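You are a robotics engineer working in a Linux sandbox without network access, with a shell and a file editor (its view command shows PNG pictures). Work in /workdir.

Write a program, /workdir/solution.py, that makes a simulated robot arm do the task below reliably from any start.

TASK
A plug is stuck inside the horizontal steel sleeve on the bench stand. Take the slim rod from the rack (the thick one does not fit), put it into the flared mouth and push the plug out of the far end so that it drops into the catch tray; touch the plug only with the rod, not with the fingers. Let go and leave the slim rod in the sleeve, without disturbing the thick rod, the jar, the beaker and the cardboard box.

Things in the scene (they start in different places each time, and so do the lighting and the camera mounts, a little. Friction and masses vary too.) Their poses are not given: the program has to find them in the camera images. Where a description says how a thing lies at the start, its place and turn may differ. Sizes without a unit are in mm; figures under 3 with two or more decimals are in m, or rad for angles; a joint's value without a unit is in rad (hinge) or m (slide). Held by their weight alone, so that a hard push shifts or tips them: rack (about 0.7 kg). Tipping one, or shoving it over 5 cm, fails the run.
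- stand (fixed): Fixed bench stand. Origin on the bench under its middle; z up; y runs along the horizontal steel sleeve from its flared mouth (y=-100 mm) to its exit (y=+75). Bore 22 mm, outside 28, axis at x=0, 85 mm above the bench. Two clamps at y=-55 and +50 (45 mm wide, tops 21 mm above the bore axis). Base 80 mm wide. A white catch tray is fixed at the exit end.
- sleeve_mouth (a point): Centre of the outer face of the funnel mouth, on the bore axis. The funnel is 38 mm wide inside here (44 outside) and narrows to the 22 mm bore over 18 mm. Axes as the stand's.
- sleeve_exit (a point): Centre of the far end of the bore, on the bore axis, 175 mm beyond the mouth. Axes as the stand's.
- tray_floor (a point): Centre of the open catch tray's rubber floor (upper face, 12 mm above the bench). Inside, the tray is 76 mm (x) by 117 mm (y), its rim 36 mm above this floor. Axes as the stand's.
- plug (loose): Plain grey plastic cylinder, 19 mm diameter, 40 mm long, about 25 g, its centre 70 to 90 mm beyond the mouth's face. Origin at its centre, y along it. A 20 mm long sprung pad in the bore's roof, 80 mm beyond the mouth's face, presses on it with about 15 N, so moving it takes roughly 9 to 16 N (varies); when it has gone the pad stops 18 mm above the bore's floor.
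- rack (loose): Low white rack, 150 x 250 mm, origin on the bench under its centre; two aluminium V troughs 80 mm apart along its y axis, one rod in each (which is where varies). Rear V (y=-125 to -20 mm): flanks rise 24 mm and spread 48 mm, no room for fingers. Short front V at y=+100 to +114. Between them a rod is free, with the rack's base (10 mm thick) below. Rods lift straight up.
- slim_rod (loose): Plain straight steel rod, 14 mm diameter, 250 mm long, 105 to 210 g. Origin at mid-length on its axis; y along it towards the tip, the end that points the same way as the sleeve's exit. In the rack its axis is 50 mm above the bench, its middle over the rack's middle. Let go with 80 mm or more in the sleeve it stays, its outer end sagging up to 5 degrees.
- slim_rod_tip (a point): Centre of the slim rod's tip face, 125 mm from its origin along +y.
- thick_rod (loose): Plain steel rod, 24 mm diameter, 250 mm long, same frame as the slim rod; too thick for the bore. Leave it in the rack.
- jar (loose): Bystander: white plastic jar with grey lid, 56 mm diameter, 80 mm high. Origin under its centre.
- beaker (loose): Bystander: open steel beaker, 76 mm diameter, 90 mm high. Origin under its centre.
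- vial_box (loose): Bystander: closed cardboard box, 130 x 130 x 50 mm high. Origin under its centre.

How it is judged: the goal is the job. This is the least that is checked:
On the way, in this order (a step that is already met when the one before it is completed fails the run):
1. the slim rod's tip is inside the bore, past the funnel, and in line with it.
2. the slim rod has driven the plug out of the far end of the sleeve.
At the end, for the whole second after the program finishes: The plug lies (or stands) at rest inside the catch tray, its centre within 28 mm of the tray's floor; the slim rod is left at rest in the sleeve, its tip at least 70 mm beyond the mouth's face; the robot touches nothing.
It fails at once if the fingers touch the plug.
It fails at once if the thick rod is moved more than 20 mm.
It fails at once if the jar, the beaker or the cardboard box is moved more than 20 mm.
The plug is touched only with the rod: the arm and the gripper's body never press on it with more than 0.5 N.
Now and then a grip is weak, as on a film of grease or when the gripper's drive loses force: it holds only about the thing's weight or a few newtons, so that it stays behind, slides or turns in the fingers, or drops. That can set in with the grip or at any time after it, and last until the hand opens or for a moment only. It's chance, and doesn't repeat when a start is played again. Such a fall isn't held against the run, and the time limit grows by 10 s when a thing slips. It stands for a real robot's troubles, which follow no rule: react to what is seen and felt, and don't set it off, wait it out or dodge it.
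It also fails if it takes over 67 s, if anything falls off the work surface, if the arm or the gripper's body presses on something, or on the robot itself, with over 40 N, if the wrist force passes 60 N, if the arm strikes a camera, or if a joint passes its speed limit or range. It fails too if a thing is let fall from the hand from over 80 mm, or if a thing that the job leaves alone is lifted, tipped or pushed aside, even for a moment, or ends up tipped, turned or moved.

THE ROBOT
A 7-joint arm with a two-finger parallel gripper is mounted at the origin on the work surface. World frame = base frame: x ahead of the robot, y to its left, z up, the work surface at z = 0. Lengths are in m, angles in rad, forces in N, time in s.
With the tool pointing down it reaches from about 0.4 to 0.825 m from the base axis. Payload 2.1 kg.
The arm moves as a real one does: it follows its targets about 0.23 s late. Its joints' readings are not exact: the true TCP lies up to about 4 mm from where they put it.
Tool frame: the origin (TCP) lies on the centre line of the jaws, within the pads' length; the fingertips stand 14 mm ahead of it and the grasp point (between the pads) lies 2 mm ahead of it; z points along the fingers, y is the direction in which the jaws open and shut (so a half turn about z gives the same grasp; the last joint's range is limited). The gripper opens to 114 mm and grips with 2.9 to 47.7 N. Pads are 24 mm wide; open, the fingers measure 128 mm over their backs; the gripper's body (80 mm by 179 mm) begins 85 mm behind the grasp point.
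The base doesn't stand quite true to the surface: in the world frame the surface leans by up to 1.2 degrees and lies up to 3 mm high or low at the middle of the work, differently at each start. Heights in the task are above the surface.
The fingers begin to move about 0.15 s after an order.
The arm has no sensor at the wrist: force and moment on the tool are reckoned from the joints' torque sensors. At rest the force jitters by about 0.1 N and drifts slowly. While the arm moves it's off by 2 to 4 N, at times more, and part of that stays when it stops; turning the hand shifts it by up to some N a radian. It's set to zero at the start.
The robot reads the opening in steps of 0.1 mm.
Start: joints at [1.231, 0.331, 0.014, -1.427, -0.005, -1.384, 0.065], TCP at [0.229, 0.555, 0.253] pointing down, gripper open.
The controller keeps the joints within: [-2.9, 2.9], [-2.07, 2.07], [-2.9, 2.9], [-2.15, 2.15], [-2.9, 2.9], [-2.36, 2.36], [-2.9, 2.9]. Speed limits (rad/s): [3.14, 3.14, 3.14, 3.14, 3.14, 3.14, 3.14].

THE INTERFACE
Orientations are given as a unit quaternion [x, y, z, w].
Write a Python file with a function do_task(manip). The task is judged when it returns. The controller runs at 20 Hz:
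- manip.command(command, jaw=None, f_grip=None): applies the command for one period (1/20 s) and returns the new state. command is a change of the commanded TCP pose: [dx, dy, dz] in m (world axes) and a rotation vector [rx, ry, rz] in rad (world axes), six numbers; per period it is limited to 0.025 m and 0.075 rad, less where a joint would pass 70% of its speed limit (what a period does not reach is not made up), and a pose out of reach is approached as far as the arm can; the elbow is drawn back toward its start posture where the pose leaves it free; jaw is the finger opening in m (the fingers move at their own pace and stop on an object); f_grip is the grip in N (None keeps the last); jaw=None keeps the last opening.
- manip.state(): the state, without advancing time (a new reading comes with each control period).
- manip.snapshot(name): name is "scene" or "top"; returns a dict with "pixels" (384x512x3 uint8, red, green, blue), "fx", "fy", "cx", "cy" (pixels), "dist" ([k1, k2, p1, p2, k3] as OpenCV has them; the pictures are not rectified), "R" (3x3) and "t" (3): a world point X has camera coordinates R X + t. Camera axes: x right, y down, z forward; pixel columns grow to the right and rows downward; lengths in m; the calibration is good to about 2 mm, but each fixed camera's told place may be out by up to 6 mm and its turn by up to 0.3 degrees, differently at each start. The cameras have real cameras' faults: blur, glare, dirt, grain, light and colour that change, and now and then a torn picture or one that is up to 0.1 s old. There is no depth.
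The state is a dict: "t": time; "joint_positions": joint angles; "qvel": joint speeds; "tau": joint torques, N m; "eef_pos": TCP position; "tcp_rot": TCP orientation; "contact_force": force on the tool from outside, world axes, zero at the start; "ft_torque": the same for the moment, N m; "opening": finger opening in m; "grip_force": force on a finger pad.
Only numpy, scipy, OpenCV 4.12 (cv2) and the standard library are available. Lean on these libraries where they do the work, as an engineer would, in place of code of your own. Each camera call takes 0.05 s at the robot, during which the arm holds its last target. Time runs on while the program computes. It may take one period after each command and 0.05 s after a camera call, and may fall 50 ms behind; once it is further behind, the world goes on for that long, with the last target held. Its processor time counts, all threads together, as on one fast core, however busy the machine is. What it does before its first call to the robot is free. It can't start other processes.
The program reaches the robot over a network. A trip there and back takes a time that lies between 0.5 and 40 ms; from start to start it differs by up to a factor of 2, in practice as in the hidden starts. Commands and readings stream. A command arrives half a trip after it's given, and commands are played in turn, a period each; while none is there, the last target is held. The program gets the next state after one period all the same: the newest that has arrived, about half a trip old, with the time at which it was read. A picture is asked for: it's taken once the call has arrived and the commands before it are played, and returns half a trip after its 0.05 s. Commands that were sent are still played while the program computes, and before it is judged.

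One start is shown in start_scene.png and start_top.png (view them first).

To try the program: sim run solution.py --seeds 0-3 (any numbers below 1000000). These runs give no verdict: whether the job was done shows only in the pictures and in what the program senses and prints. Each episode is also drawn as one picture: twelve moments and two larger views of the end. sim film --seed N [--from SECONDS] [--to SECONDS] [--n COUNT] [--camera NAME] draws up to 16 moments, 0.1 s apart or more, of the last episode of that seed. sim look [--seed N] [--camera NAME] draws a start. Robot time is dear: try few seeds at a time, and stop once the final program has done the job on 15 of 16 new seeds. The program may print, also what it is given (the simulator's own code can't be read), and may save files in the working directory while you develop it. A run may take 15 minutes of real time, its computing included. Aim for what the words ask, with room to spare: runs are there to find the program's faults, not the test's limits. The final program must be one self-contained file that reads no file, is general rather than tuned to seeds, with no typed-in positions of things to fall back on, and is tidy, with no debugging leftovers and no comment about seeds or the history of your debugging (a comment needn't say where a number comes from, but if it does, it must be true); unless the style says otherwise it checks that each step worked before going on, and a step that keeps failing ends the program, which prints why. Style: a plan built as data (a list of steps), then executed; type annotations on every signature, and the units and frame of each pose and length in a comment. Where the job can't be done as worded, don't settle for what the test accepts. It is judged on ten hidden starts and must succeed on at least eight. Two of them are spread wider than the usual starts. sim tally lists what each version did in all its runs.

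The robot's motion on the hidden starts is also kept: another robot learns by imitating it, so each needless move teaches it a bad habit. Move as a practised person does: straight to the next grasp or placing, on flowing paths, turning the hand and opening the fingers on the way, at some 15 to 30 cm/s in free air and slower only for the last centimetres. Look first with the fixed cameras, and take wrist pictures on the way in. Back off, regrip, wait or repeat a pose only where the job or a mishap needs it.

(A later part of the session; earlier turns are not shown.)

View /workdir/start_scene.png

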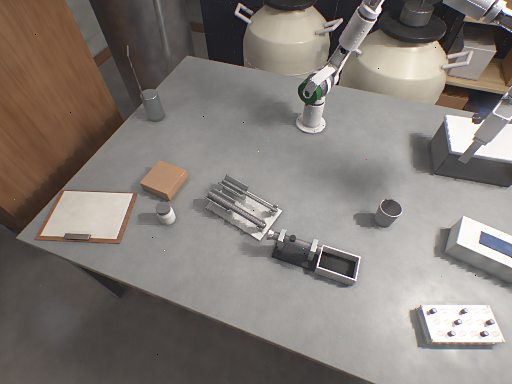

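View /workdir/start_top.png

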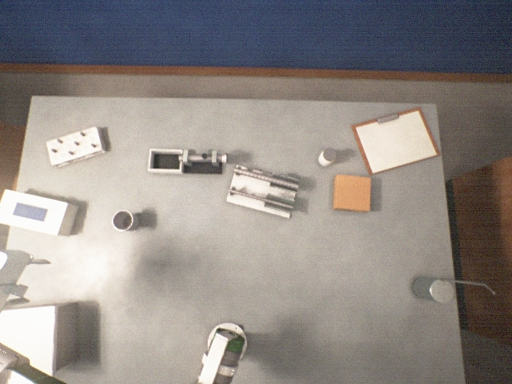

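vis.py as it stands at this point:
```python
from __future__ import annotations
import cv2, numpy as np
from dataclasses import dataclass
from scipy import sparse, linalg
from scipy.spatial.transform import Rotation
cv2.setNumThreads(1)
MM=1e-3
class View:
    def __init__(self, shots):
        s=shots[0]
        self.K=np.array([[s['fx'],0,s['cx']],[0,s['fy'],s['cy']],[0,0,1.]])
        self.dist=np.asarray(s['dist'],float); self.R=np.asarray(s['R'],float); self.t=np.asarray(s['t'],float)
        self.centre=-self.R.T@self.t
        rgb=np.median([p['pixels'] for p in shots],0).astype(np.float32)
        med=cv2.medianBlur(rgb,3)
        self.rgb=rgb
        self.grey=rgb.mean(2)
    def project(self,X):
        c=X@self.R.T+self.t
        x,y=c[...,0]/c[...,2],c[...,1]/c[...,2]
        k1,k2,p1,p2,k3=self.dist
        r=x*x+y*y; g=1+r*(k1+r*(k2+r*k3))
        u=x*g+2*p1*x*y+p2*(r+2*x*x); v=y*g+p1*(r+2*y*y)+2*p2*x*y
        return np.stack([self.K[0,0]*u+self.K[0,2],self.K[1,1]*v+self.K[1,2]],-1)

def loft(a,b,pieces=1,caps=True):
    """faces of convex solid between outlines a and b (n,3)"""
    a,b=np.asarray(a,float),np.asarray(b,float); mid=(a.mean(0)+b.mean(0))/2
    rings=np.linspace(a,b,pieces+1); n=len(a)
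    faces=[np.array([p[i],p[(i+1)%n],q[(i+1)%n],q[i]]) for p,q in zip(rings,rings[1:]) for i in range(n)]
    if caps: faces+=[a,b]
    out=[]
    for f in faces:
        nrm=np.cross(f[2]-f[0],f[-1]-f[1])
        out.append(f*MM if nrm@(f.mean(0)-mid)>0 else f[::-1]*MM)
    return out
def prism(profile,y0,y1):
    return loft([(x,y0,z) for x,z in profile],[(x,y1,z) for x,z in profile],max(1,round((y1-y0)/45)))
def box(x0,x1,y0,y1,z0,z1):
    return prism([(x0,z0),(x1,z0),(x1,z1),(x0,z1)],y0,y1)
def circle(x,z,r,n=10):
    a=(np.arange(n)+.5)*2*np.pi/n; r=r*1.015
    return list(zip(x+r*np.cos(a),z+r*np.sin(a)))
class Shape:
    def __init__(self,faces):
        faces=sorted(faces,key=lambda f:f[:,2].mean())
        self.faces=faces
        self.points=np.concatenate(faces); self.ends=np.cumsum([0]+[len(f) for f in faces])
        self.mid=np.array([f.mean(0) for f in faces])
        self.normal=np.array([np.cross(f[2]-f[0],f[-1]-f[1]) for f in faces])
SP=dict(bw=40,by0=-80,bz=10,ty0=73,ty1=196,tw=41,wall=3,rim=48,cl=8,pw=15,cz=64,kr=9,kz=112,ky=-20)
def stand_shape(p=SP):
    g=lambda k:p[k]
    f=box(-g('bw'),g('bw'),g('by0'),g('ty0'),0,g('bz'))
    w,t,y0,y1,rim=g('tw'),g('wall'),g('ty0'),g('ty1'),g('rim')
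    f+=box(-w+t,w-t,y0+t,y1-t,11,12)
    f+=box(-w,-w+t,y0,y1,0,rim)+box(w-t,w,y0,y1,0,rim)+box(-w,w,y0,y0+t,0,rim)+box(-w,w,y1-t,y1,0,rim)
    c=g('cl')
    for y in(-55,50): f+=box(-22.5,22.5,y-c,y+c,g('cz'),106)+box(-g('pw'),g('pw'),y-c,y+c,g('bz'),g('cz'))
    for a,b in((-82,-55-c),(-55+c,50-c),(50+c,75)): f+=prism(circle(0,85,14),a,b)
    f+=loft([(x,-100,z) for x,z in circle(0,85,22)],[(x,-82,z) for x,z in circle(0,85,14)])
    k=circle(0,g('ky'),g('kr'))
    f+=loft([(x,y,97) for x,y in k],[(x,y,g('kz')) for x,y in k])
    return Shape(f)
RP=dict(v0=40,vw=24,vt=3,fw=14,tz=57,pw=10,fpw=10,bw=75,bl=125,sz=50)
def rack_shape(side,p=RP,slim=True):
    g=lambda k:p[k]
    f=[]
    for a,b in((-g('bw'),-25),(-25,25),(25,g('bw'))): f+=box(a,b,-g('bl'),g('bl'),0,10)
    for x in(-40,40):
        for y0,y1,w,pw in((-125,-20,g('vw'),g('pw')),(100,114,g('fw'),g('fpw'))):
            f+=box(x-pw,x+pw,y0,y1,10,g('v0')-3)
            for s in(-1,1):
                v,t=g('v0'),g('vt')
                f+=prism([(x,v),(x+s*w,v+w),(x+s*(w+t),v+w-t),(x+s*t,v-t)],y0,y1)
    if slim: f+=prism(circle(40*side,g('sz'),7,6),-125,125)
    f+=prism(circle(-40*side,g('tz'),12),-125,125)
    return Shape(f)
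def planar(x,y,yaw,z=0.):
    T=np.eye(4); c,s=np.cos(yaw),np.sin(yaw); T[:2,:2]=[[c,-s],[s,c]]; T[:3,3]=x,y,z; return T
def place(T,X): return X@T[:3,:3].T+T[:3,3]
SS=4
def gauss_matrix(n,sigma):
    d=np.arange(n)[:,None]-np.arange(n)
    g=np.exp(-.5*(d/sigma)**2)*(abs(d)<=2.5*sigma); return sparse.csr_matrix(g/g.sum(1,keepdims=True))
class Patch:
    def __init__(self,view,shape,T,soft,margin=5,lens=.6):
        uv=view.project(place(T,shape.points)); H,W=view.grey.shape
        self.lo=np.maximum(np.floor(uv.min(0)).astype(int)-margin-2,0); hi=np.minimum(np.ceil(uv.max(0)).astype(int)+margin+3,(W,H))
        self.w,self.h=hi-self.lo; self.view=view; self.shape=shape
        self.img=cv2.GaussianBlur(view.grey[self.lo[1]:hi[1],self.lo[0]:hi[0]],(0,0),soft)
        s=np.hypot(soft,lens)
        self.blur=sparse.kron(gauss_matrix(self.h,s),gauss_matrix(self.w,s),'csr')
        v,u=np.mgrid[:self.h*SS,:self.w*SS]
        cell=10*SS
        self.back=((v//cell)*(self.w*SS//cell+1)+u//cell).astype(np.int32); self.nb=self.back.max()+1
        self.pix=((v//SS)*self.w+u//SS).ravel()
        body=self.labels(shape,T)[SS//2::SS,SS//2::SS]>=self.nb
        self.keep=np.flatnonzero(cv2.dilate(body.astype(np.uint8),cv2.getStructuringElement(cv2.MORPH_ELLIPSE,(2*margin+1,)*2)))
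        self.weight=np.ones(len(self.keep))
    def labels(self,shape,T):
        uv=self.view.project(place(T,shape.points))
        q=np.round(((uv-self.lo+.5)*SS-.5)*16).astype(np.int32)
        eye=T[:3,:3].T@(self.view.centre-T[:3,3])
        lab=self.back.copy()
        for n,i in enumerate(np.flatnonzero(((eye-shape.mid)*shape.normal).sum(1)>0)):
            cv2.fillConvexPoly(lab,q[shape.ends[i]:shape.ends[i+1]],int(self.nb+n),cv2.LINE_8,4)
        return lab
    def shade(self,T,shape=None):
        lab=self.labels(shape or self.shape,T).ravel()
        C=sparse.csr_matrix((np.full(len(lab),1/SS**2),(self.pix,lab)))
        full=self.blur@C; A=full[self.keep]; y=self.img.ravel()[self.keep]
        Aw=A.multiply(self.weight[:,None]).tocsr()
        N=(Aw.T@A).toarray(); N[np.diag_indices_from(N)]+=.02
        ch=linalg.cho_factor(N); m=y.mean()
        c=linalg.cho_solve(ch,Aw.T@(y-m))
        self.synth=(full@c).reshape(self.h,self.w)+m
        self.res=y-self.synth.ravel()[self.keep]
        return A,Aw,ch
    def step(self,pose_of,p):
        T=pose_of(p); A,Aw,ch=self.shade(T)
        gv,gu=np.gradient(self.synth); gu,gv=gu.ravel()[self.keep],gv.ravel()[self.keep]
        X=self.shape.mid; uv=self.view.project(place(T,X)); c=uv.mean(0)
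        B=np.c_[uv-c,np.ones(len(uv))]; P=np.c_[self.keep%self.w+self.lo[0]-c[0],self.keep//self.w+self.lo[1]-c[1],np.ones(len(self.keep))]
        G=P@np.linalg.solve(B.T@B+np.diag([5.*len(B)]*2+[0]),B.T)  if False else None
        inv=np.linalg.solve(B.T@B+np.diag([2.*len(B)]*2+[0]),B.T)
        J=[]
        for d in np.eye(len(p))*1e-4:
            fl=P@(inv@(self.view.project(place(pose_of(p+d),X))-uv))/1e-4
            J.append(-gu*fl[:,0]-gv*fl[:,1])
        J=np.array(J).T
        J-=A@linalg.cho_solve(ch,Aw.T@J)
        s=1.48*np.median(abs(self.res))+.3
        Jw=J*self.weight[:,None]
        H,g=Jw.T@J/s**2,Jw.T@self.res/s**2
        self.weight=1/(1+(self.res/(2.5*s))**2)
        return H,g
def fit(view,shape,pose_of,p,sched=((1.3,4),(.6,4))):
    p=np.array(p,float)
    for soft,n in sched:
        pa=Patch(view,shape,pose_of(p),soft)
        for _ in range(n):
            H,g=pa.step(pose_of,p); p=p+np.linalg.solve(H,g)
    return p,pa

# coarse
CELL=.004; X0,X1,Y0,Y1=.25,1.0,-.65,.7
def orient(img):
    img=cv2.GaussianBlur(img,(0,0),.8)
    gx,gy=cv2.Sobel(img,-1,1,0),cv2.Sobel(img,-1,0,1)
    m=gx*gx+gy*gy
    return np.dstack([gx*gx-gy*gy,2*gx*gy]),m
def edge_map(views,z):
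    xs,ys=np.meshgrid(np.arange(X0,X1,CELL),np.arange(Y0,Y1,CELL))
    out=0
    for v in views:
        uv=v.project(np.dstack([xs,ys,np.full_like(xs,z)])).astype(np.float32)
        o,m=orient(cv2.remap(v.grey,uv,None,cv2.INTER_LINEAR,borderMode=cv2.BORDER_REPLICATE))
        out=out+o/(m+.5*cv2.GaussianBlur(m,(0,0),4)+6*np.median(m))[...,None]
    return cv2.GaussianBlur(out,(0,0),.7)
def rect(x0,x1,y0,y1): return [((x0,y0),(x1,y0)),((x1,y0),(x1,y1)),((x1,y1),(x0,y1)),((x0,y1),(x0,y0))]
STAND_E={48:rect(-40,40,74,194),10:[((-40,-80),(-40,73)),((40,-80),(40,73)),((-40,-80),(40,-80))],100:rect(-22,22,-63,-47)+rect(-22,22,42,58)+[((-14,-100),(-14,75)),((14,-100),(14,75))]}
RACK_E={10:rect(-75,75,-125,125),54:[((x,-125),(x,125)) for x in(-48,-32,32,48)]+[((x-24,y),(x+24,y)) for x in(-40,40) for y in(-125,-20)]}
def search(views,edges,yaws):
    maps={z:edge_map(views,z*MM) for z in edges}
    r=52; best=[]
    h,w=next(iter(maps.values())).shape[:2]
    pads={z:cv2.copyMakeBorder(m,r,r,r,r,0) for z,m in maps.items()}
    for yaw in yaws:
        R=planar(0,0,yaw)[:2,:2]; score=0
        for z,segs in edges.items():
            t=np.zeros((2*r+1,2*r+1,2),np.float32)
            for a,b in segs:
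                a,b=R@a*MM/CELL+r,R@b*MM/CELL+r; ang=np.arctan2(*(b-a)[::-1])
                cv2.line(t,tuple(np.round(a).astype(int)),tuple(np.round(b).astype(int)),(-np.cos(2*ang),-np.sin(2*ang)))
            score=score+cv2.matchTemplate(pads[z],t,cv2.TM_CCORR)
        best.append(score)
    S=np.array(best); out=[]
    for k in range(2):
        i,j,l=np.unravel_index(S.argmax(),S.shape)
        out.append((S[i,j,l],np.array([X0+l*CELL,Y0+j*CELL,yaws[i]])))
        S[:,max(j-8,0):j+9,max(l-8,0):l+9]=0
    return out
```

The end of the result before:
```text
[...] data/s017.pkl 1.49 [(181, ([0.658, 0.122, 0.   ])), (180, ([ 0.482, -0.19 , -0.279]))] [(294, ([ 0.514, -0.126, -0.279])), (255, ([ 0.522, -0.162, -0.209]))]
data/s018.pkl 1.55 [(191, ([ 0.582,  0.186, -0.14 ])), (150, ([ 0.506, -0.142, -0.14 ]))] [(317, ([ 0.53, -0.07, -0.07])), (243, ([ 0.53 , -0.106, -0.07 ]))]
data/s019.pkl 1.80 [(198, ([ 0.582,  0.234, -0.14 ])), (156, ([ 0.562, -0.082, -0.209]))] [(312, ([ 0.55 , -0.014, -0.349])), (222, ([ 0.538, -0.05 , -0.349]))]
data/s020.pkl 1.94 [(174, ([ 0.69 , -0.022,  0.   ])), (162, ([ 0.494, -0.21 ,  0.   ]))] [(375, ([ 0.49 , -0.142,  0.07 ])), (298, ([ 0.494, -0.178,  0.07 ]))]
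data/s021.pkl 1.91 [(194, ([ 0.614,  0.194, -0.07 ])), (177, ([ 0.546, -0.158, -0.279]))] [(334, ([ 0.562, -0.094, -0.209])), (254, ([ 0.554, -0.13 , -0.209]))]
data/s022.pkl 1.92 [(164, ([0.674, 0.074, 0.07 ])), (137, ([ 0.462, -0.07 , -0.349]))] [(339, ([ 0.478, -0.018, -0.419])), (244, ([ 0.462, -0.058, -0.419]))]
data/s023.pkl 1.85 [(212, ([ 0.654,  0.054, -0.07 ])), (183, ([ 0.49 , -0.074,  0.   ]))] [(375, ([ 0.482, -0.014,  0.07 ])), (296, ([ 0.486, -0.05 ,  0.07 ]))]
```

```bash
cd /workdir; export OMP_NUM_THREADS=1 OPENBLAS_NUM_THREADS=1; cat > t2.py <<'E'
import pickle,glob,time
from vis import *
import vis
co=pickle.load(open('coarse.pkl','rb')); co['data/s016.pkl']=(np.array([.69,.014,-.1]),co['data/s016.pkl'][1])
P=lambda p:planar(*p)
st=stand_shape(); rk={s:rack_shape(s) for s in(-1,1)}
out={};ims=[]
for f,(a,b) in co.items():
    s,sh=pickle.load(open(f,'rb')); V=[View(sh[c]) for c in('top','scene')]
    t=time.time()
    S=[fit(v,st,P,a) for v in V]; t1=time.time()-t
    R={sd:[fit(v,rk[sd],P,b) for v in V] for sd in(-1,1)}
    cost={sd:[np.sqrt(np.mean(x[1].res**2)) for x in R[sd]] for sd in R}
    sd=min(cost,key=lambda k:np.prod(cost[k]))
    out[f]=([x[0] for x in S],[x[0] for x in R[sd]],sd)
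    k=[1e3,1e3,57.3]
    print(f[-7:-4],'%.2f'%t1,((S[0][0]-S[1][0])*k).round(1),((R[sd][0][0]-R[sd][1][0])*k).round(1),sd,(np.array(cost[-sd])/cost[sd]).round(2))
    if len(ims)<5:
        row=[]
        for x in S+R[sd]:
            pa=x[1]; im=np.zeros((200,110)); m=np.zeros(pa.h*pa.w);m[pa.keep]=1
            im[:pa.h,:pa.w]=pa.img[:100,:110]; im[80:80+pa.h,:pa.w]=(pa.synth*m.reshape(pa.h,pa.w))[:,:110]; row.append(im[:160])
        ims.append(np.hstack(row))
pickle.dump(out,open('fine.pkl','wb'))
cv2.imwrite('z.png',cv2.resize(np.vstack(ims[1:4]).clip(0,255).astype(np.uint8),None,fx=4,fy=4,interpolation=cv2.INTER_CUBIC))
E
python3 t2.py
```

View /workdir/z.png

```text
000 0.29 [ 6.5  0.3 -0.1] [ 2.7 -0.1 -0.7] 1 [1.58 1.07]
001 0.22 [-10.    4.7   0.1] [-4.2  1.6  1.8] -1 [1.01 1.14]
002 0.26 [ 8.4 -4.3 -0.5] [ 2.8 -2.4 -1.4] 1 [1.2  1.05]
003 0.25 [-0.1 -3.4 -2.3] [-1.4 -1.  -0.9] -1 [1.01 1.32]
004 0.25 [5.6 0.9 0.7] [3.3 1.8 0.8] -1 [1.06 1.07]
005 0.25 [ 2.6  0.6 -0.8] [-2.8  8.6 -2. ] 1 [1.58 1.03]
006 0.24 [0.8 1.4 0. ] [-3.8  1.6  0.2] 1 [1.1  1.05]
007 0.26 [ 4.7 -5.4 -0.7] [ 5.  -3.4 -1.3] -1 [1.06 1.39]
008 0.23 [-9.4 -0.3 -1.6] [-6.5 -0.8  0.3] -1 [0.96 1.19]
009 0.24 [ 5.  -0.6 -0.3] [ 9.7  5.4 -1.6] 1 [1.11 1.  ]
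010 0.27 [-3.2 -2.2  0.1] [ 4.7 -2.8 -0.7] -1 [1.03 1.03]
011 0.26 [-6.6  5.8 -1.4] [-3.8  2.1 -1.4] -1 [0.91 1.26]
012 0.25 [-6.7  6.6  0.3] [-3.5  5.5 -2. ] 1 [1.14 0.92]
013 0.25 [ 6.9  4.9 -0.3] [9.8 5.5 1.2] 1 [1.17 1.08]
014 0.23 [ 2.2 -0.1 -1.5] [ 4.8  0.1 -1.8] -1 [1.04 1.35]
015 0.25 [ 1.  -2.1 -0.3] [-7.9 -5.3  1.9] -1 [1.09 1.13]
016 0.19 [-9.  -8.4 -1.8] [-11.3  -5.5   0.1] 1 [1.29 1.14]
017 0.25 [-8.1  1.9 -1. ] [ 2.2  6.  -0.3] 1 [1.06 0.98]
018 0.24 [-0.2 -1.1  0.3] [-5.  -3.8 -1.3] -1 [1.1  1.18]
019 0.27 [ 9.5  1.3 -0.1] [8.7 0.5 0.6] -1 [1.04 1.  ]
020 0.27 [ 2.8  0.2 -1.3] [ 3.  -5.1 -1.1] 1 [1.01 1.05]
021 0.27 [ 6.1  5.4 -2.2] [-3.2 -1.9  4.2] 1 [1.02 1.39]
022 0.27 [ 1.9 -5.5 -1.6] [-4.  -2.7 -1.6] -1 [1.08 1.26]
023 0.19 [ 1.7 -5.4 -1.7] [-1.7 -4.2 -0.2] -1 [1.   1.03]
```

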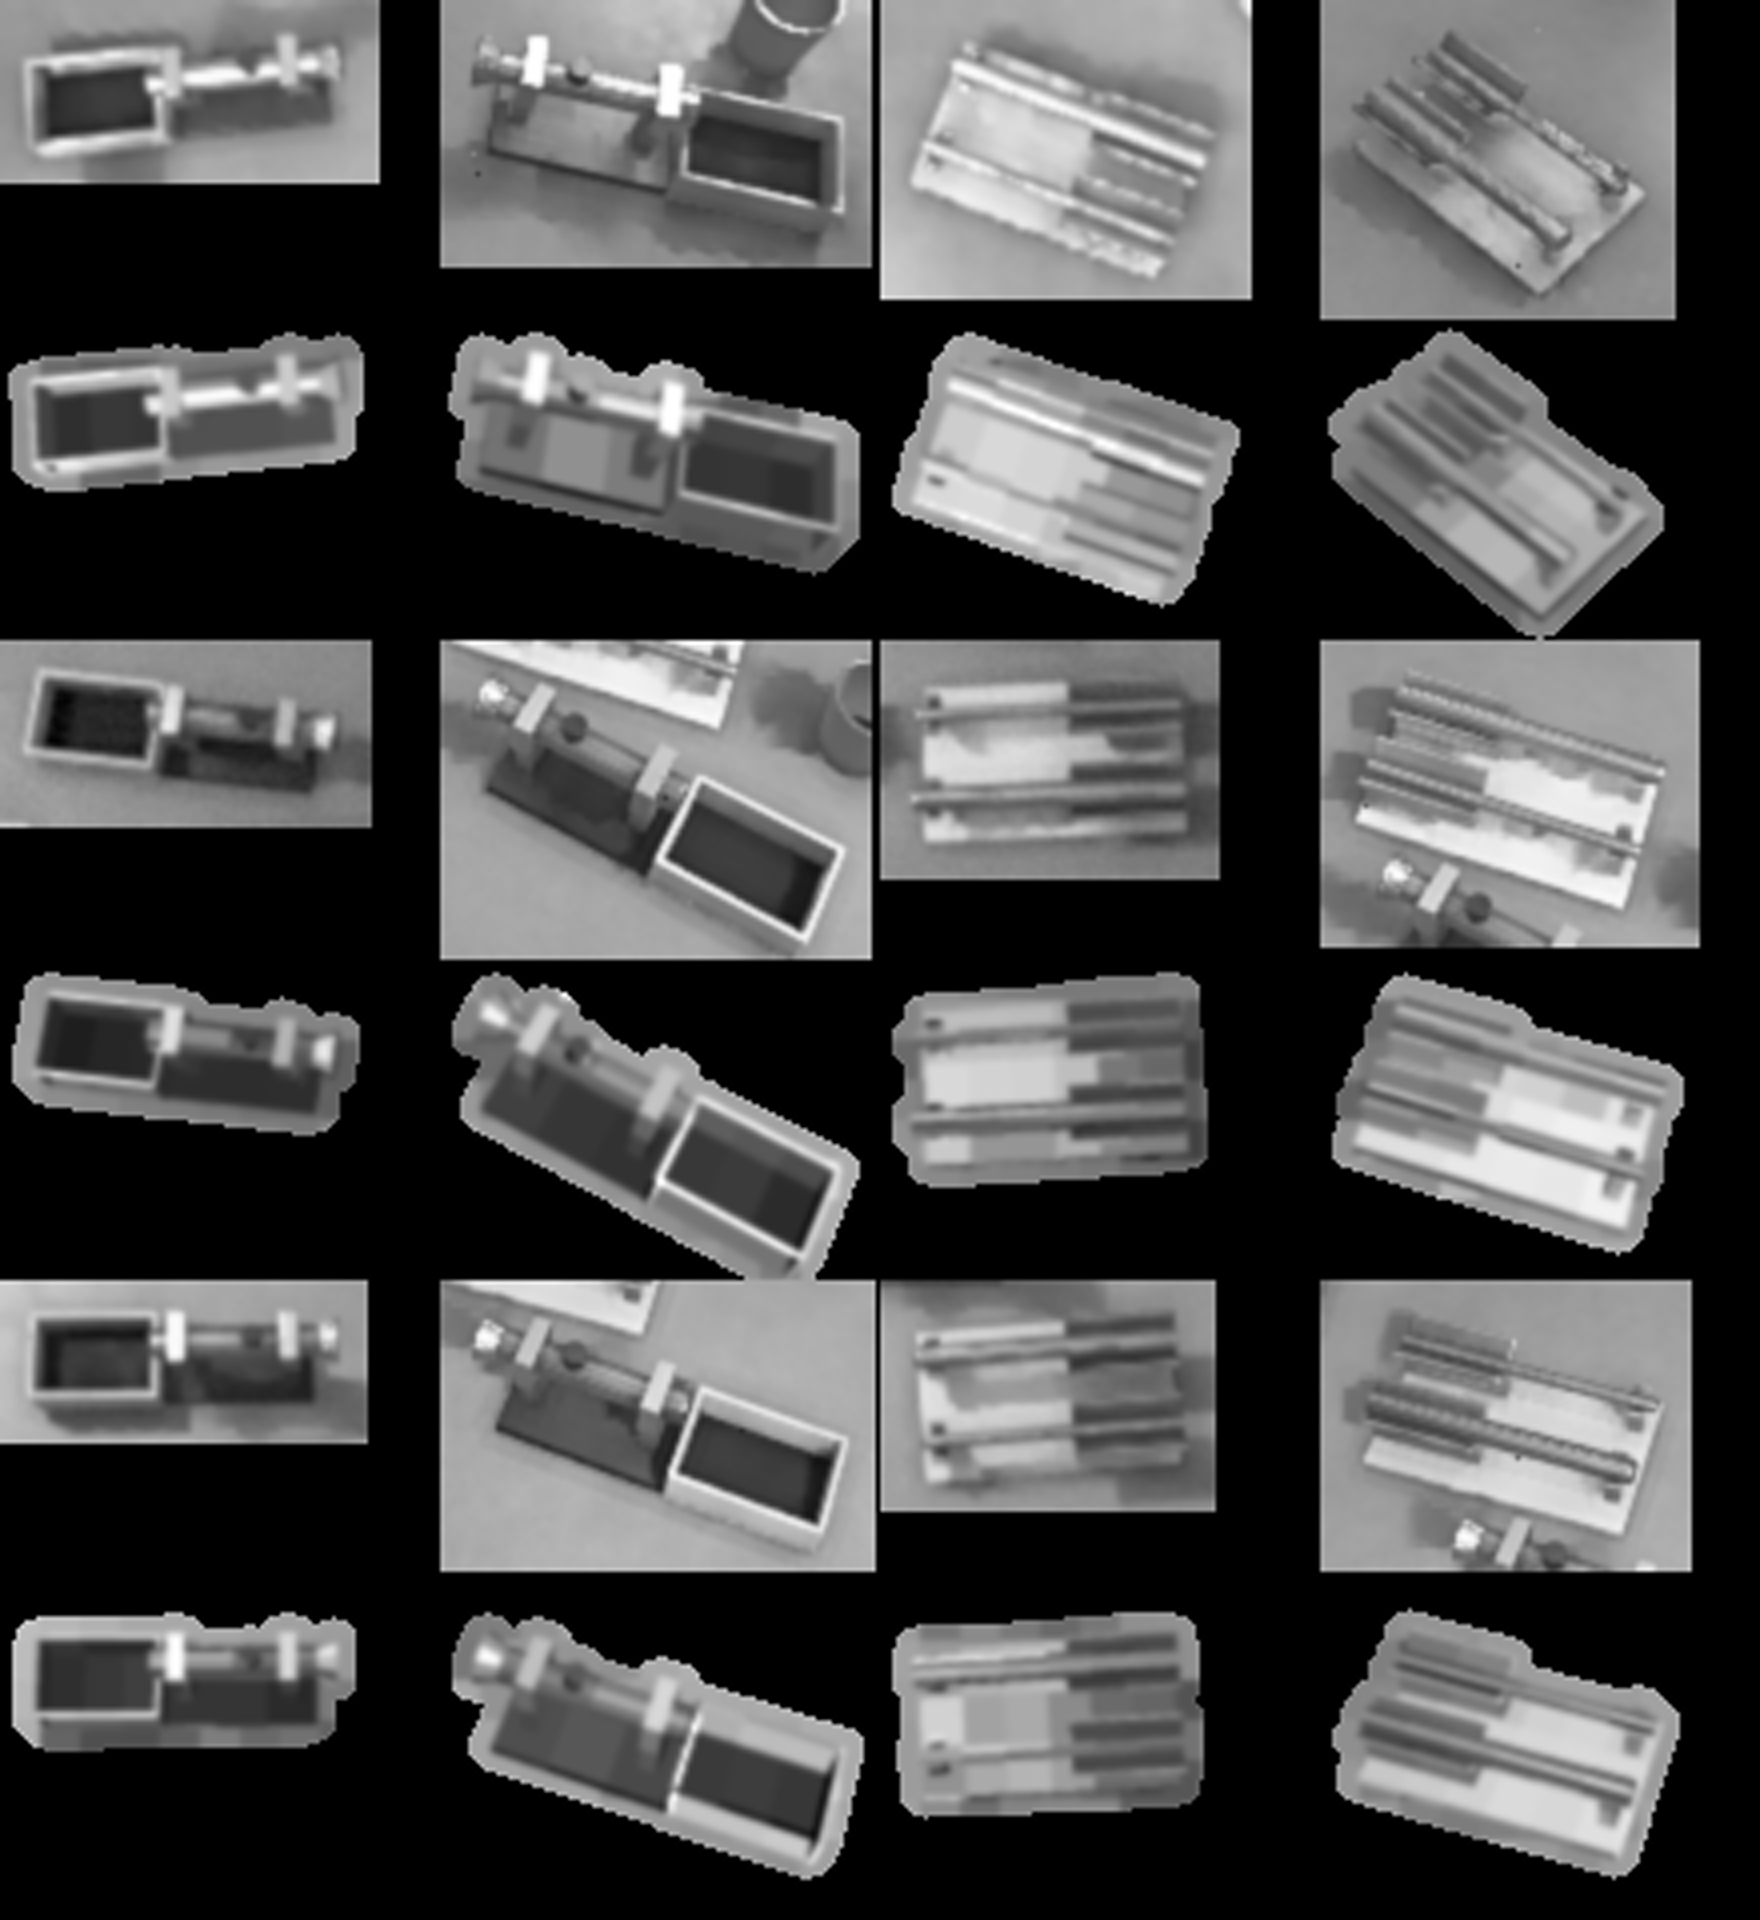

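```bash
cd /workdir; export OMP_NUM_THREADS=1 OPENBLAS_NUM_THREADS=1; python3 - <<'E'
s=open('vis.py').read()
a=s.index('class Shape:'); b=s.index('# coarse')
new='''class Shape:
    def __init__(self,*materials):
        items=sorted(((f,m) for m,fs in enumerate(materials) for f in fs),key=lambda i:i[0][:,2].mean())
        faces=[f for f,_ in items]
        self.points=np.concatenate(faces); self.ends=np.cumsum([0]+[len(f) for f in faces])
        self.mid=np.array([f.mean(0) for f in faces])
        n=np.array([np.cross(f[2]-f[0],f[-1]-f[1]) for f in faces]); self.normal=n/np.linalg.norm(n,axis=1,keepdims=True)
        self.group=np.unique(np.c_[[m for _,m in items],np.round(self.normal*8).astype(int)],axis=0,return_inverse=True)[1].ravel()
SP=dict(bw=40,by0=-80,bz=10,ty0=73,ty1=196,tw=41,wall=3,rim=48,cl=8,pw=15,cz=64,kr=9,kz=112,ky=-20)
def stand_shape(p=SP):
    g=lambda k:p[k]
    base=box(-g('bw'),g('bw'),g('by0'),g('ty0'),0,g('bz'))
    w,t,y0,y1,rim=g('tw'),g('wall'),g('ty0'),g('ty1'),g('rim')
    floor=box(-w+t,w-t,y0+t,y1-t,11,12)
    tray=box(-w,-w+t,y0,y1,0,rim)+box(w-t,w,y0,y1,0,rim)+box(-w,w,y0,y0+t,0,rim)+box(-w,w,y1-t,y1,0,rim)
    c=g('cl'); cl=[];po=[];tube=[]
    for y in(-55,50): cl+=box(-22.5,22.5,y-c,y+c,g('cz'),106); po+=box(-g('pw'),g('pw'),y-c,y+c,g('bz'),g('cz'))
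    for a,b in((-82,-55-c),(-55+c,50-c),(50+c,75)): tube+=prism(circle(0,85,14),a,b)
    tube+=loft([(x,-100,z) for x,z in circle(0,85,22)],[(x,-82,z) for x,z in circle(0,85,14)])
    k=circle(0,g('ky'),g('kr'))
    return Shape(base,floor,tray,cl,po,tube,loft([(x,y,97) for x,y in k],[(x,y,g('kz')) for x,y in k]))
RP=dict(v0=40,vw=24,vt=3,fw=14,tz=57,pw=10,fpw=10,bw=75,bl=125,sz=50,tv=40,bz=10)
def rack_shape(side,p=RP,slim=True):
    g=lambda k:p[k]
    base=[];v_=[];po=[]
    for a,b in((-g('bw'),-25),(-25,25),(25,g('bw'))): base+=box(a,b,-g('bl'),g('bl'),0,g('bz'))
    for x,v in((40*side,g('v0')),(-40*side,g('tv'))):
        for y0,y1,w,pw in((-125,-20,g('vw'),g('pw')),(100,114,g('fw'),g('fpw'))):
            po+=box(x-pw,x+pw,y0,y1,10,v-3)
            for s in(-1,1):
                t=g('vt')
                v_+=prism([(x,v),(x+s*w,v+w),(x+s*(w+t),v+w-t),(x+s*t,v-t)],y0,y1)
    return Shape(base,v_,po,prism(circle(40*side,g('sz'),7),-125,125) if slim else [],prism(circle(-40*side,g('tz'),12),-125,125))
def planar(x,y,yaw,z=0.):
    T=np.eye(4); c,s=np.cos(yaw),np.sin(yaw); T[:2,:2]=[[c,-s],[s,c]]; T[:3,3]=x,y,z; return T
def place(T,X): return X@T[:3,:3].T+T[:3,3]
SS=4; LAM=1.0; LENS=.6
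def gauss_matrix(n,sigma):
    d=np.arange(n)[:,None]-np.arange(n)
    g=np.exp(-.5*(d/sigma)**2)*(abs(d)<=2.5*sigma); return g/g.sum(1,keepdims=True)
class Patch:
    def __init__(self,view,shape,T,soft,margin=4):
        uv=view.project(place(T,shape.points)); H,W=view.grey.shape
        self.lo=np.maximum(np.floor(uv.min(0)).astype(int)-margin-2,0); hi=np.minimum(np.ceil(uv.max(0)).astype(int)+margin+3,(W,H))
        self.w,self.h=hi-self.lo; self.view=view; self.shape=shape
        img=cv2.GaussianBlur(view.grey[self.lo[1]:hi[1],self.lo[0]:hi[0]],(0,0),soft)
        s=np.hypot(soft,LENS)
        v,u=np.mgrid[:self.h*SS,:self.w*SS]
        cell=8*SS; n=len(shape.mid)
        self.back=(n+(v//cell)*(self.w*SS//cell+1)+u//cell).astype(np.int32); self.n=self.back.max()+1
        self.pix=((v//SS)*self.w+u//SS).ravel()
        eye=T[:3,:3].T@(view.centre-T[:3,3])
        self.seen=np.flatnonzero(((eye-shape.mid)*shape.normal).sum(1)>0).tolist()
        body=self.labels(T)[SS//2::SS,SS//2::SS]<n
        self.keep=np.flatnonzero(cv2.dilate(body.astype(np.uint8),cv2.getStructuringElement(cv2.MORPH_ELLIPSE,(2*margin+1,)*2)))
        self.blur=sparse.kron(sparse.csr_matrix(gauss_matrix(self.h,s)),sparse.csr_matrix(gauss_matrix(self.w,s)),'csr')[self.keep]
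        self.y=img.ravel()[self.keep]; self.y=self.y-self.y.mean()
        self.weight=np.ones(len(self.keep))
        self.used=np.r_[self.seen,n:self.n]
        grp=np.r_[shape.group,np.full(self.n-n,-1)][self.used]; same=grp[:,None]==grp
        self.prior=LAM*(np.eye(len(grp))*1.02-same/same.sum(1))
    def labels(self,T):
        shape=self.shape
        uv=self.view.project(place(T,shape.points))
        q=np.round(((uv-self.lo+.5)*SS-.5)*16).astype(np.int32)
        lab=self.back.copy()
        for i in self.seen:
            cv2.fillConvexPoly(lab,q[shape.ends[i]:shape.ends[i+1]],i,cv2.LINE_8,4)
        return lab
    def shade(self,T):
        lab=self.labels(T).ravel()
        C=sparse.csr_matrix((np.full(len(lab),1/SS**2),lab.reshape(self.h,SS,self.w,SS).transpose(0,2,1,3).ravel(),np.arange(0,len(lab)+1,SS*SS)),shape=(self.h*self.w,self.n))
        C.sum_duplicates()
        A=(self.blur@C)[:,self.used]
        Aw=sparse.diags(self.weight)@A
        ch=linalg.cho_factor((Aw.T@A).toarray()+self.prior)
        c=linalg.cho_solve(ch,Aw.T@self.y)
        self.c=np.zeros(self.n,np.float32); self.c[self.used]=c
        self.res=self.y-A@c
        self.cost=(self.weight@self.res**2+c@self.prior@c)/len(self.y)
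        return Aw,ch
    def render(self,T):
        return self.blur@cv2.resize(self.c[self.labels(T)],(self.w,self.h),interpolation=cv2.INTER_AREA).ravel()
    def step(self,pose_of,p,h):
        Aw,ch=self.shade(pose_of(p))
        J=np.array([(self.render(pose_of(p+d))-self.render(pose_of(p-d)))/(2*d.sum()) for d in np.diag(h)]).T
        B=Aw.T@J; Jw=J*self.weight[:,None]
        s=1.48*np.median(abs(self.res))+.3
        H,g=(Jw.T@J-B.T@linalg.cho_solve(ch,B))/s**2,Jw.T@self.res/s**2
        self.weight=1/(1+(self.res/(2.5*s))**2)
        return H,g
def fit(view,shape,pose_of,p,sched=((1.5,3),(.6,4)),h=(.0015,.0015,.015),log=False):
    p=np.array(p,float)
    for soft,n in sched:
        pa=Patch(view,shape,pose_of(p),soft)
        for _ in range(n):
            H,g=pa.step(pose_of,p,np.array(h)); d=np.linalg.solve(H,g); p=p+d
            if log: print(soft,(d*[1e3,1e3,57]).round(2),pa.cost)
    return p,pa

'''
open('vis.py','w').write(s[:a]+new+s[b:])
s=open('t2.py').read()
a=s.index('    if len(ims)'); open('t2.py','w').write(s[:a].replace("np.sqrt(np.mean(x[1].res**2))","x[1].cost")+"pickle.dump(out,open('fine.pkl','wb'))\nfit(V[0],st,P,a,log=True);fit(V[1],rk[sd],P,b,log=True)\n")
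E
python3 t2.py
```

```text
000 0.35 [ 4.7 -1.4 -1.2] [ 2.6  0.4 -1.8] 1 [1.57 1.15]
001 0.33 [-10.5   5.   -0.1] [-10.7   3.6   0.1] -1 [0.99 1.2 ]
002 0.34 [ 9.  -4.9 -0.5] [ 4.3 -1.2 -1.5] 1 [1.31 1.36]
003 0.31 [ 0.5 -3.2 -1.7] [-4.  -2.4 -0.5] -1 [1.08 1.39]
004 0.32 [ 3.9 -1.2  0.1] [5.4 1.3 0. ] -1 [1.16 1.11]
005 0.33 [ 3.4  0.5 -0.8] [-2.5  8.5 -1.6] 1 [1.3 1.2]
006 0.32 [0.6 1.3 0.1] [-2.5  1.4  0.1] 1 [1.24 1.22]
007 0.33 [ 5.  -6.1 -0.8] [ 3.4 -3.9 -1. ] -1 [1.18 1.71]
008 0.31 [-8.9 -0.2  0.4] [-9.5 -1.9  0.3] -1 [0.98 1.31]
009 0.21 [ 3.5 -1.3 -1. ] [ 8.7  5.9 -0.4] 1 [1.28 1.14]
010 0.27 [-3.1 -2.7  0.2] [-2.1 -1.9 -1.3] -1 [0.95 1.13]
011 0.24 [-6.4  5.  -0.3] [-6.2 -1.6  1. ] -1 [1.1  1.11]
012 0.27 [-6.2  6.4  0.7] [-2.6  4.5  1.1] 1 [1.2 1. ]
013 0.38 [ 7.6  4.1 -0.3] [10.9  6.2  1. ] 1 [1.38 1.23]
014 0.35 [-0.5 -0.9  0.1] [ 2.   0.1 -2.4] -1 [1.14 1.65]
015 0.37 [ 1.5 -2.8  0.1] [-6.1 -5.1  0.2] -1 [1.24 1.51]
016 0.28 [-8.1 -7.9 -0.6] [-6.3 -5.5  3.5] 1 [1.13 1.23]
017 0.27 [-7.   2.  -0.9] [1.4 7.1 0.8] 1 [1.11 1.01]
018 0.27 [-0.5 -1.7  0.3] [-4.1 -3.  -0. ] -1 [0.92 1.31]
019 0.32 [ 9.2  1.  -0.3] [ 4.2  3.1 -0.1] -1 [1.03 1.3 ]
020 0.23 [ 2.1 -0.8  0.9] [ 0.8 -5.2  0.6] 1 [1.21 1.18]
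021 0.32 [ 4.2  5.  -0. ] [ 2.1  1.3 -0.2] 1 [1.19 1.62]
022 0.36 [ 0.3 -5.5 -1.6] [-3.  -4.4 -0.6] -1 [1.39 1.2 ]
023 0.24 [ 1.7 -6.3 -0.7] [ 1.8 -6.3  0.1] 1 [1.16 1.35]
1.5 [-1.52 -2.26 -1.69] 68.36727471633102
1.5 [-0.71 -0.09 -0.6 ] 34.13410253031955
1.5 [-0.39 -0.2  -0.39] 30.331224892512523
0.6 [ 0.05  0.05 -0.26] 96.64210317112874
0.6 [-0.11 -0.1  -0.02] 59.65975322994861
0.6 [-0.09  0.02 -0.11] 58.28865463876774
0.6 [-0.02 -0.07 -0.  ] 57.608094296965035
1.5 [ 0.01  3.68 -2.07] 67.69727186831967
1.5 [-0.38 -0.31 -0.07] 32.863506922786364
1.5 [ 0.07  0.72 -0.19] 27.96370463065895
0.6 [ 0.26  0.38 -0.1 ] 188.71309994953708
0.6 [-0.03 -0.13  0.02] 122.03849597722503
0.6 [ 0.05  0.17 -0.01] 116.9147273363102
0.6 [ 0.01 -0.12 -0.01] 115.31020228579042
```

```bash
cd /workdir; export OMP_NUM_THREADS=1 OPENBLAS_NUM_THREADS=1; cat > cal.py <<'E'
import pickle,sys,vis
from vis import *
from multiprocessing import Pool
fine=pickle.load(open('fine.pkl','rb')); which=sys.argv[1]
P=lambda p:planar(*p)
D=[]
for f,(S,R,sd) in fine.items():
    s,sh=pickle.load(open(f,'rb'))
    for k,c in enumerate(('top','scene')): D.append([View(sh[c]),(S if which=='s' else R)[k],sd])
def mk(par): return {s:stand_shape(par) if which=='s' else rack_shape(s,par) for s in(-1,1)}
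def ev(a):
    par,poses=a; sh=mk(par); tot=[]
    for (v,_,sd),p in zip(D,poses):
        pa=Patch(v,mk0[sd],P(p),.6); 
        pb=Patch(v,sh[sd],P(p),.6,margin=4)
        pb.shade(P(p)); s=1.48*np.median(abs(pb.res))+.3; pb.weight=1/(1+(pb.res/(3*s))**2); pb.shade(P(p))
        tot.append(np.log(pb.cost*len(pb.y)))
    return np.mean(tot)
def refit(a):
    par,i,p=a; return fit(D[i][0],mk(par)[D[i][2]],P,p,sched=((1,2),(.6,3)))[0]
par=dict(SP if which=='s' else RP); mk0=mk(par); poses=[d[1] for d in D]
keys=[k for k in par if k not in('rim','sz')]
with Pool(4) as pool:
    for it in range(5):
        for k in keys:
            st=2. if it<3 else 1.
            c=[-2*st,-st,st,2*st] if it<2 else [-st,0,st,2*st]
            c=np.array([-1.5,-.5,.5,1.5])*st
            c=c if par[k]+c[0]>.5 or k in('by0','ky') else c-c[0]+.5-par[k]
            e=pool.map(ev,[({**par,k:par[k]+d},poses) for d in c])
            q=np.polyfit(c,e,2); d=np.clip(-q[1]/2/q[0],c[0],c[-1]) if q[0]>0 else c[np.argmin(e)]
            par[k]=round(float(par[k]+d),1)
        poses=pool.map(refit,[(par,i,p) for i,p in enumerate(poses)])
        dd=np.array(poses[::2])-poses[1::2]
        print(it,round(min(e),3),par,np.degrees(dd[:,2].mean()).round(2),np.degrees(dd[:,2].std()).round(2),flush=True)
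E
python3 cal.py s; python3 cal.py r
```

```text
0 12.43 {'bw': 39.6, 'by0': -77.2, 'bz': 12.7, 'ty0': 74.6, 'ty1': 199.0, 'tw': 41.2, 'wall': 3.2, 'rim': 48, 'cl': 7.2, 'pw': 18.0, 'cz': 61.0, 'kr': 9.3, 'kz': 111.1, 'ky': -22.3} -0.4 0.61
1 12.372 {'bw': 39.4, 'by0': -76.3, 'bz': 13.1, 'ty0': 75.4, 'ty1': 199.6, 'tw': 41.3, 'wall': 3.3, 'rim': 48, 'cl': 7.1, 'pw': 18.3, 'cz': 64.0, 'kr': 9.5, 'kz': 112.0, 'ky': -21.5} -0.44 0.6
2 12.365 {'bw': 39.3, 'by0': -75.7, 'bz': 13.4, 'ty0': 75.7, 'ty1': 200.0, 'tw': 41.4, 'wall': 3.4, 'rim': 48, 'cl': 7.1, 'pw': 21.3, 'cz': 61.7, 'kr': 9.4, 'kz': 112.4, 'ky': -21.2} -0.49 0.59
3 12.359 {'bw': 39.2, 'by0': -75.6, 'bz': 13.8, 'ty0': 76.0, 'ty1': 200.3, 'tw': 41.5, 'wall': 3.3, 'rim': 48, 'cl': 7.2, 'pw': 22.8, 'cz': 62.7, 'kr': 9.3, 'kz': 112.5, 'ky': -20.9} -0.56 0.56
4 12.349 {'bw': 39.2, 'by0': -75.4, 'bz': 13.7, 'ty0': 76.2, 'ty1': 200.4, 'tw': 41.4, 'wall': 3.1, 'rim': 48, 'cl': 7.2, 'pw': 24.3, 'cz': 62.2, 'kr': 9.2, 'kz': 112.4, 'ky': -20.8} -0.6 0.54
0 12.931 {'v0': 39.2, 'vw': 22.9, 'vt': 5.7, 'fw': 14.9, 'tz': 57.4, 'pw': 10.6, 'fpw': 7.0, 'bw': 74.1, 'bl': 124.3, 'sz': 50, 'tv': 39.4, 'bz': 10.4} -0.15 0.82
1 12.881 {'v0': 40.5, 'vw': 21.9, 'vt': 6.2, 'fw': 14.3, 'tz': 58.4, 'pw': 10.8, 'fpw': 8.0, 'bw': 73.6, 'bl': 123.9, 'sz': 50, 'tv': 40.6, 'bz': 10.8} -0.18 0.76
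2 12.875 {'v0': 39.8, 'vw': 21.5, 'vt': 6.5, 'fw': 14.2, 'tz': 59.0, 'pw': 11.1, 'fpw': 8.1, 'bw': 73.4, 'bl': 123.8, 'sz': 50, 'tv': 41.4, 'bz': 11.5} -0.11 0.72
3 12.864 {'v0': 41.2, 'vw': 21.4, 'vt': 6.7, 'fw': 14.1, 'tz': 59.2, 'pw': 11.3, 'fpw': 8.0, 'bw': 73.4, 'bl': 124.2, 'sz': 50, 'tv': 40.9, 'bz': 12.5} -0.07 0.73
4 12.863 {'v0': 41.5, 'vw': 21.3, 'vt': 6.7, 'fw': 13.9, 'tz': 59.4, 'pw': 11.3, 'fpw': 7.7, 'bw': 73.5, 'bl': 124.3, 'sz': 50, 'tv': 41.2, 'bz': 13.1} -0.07 0.74
```

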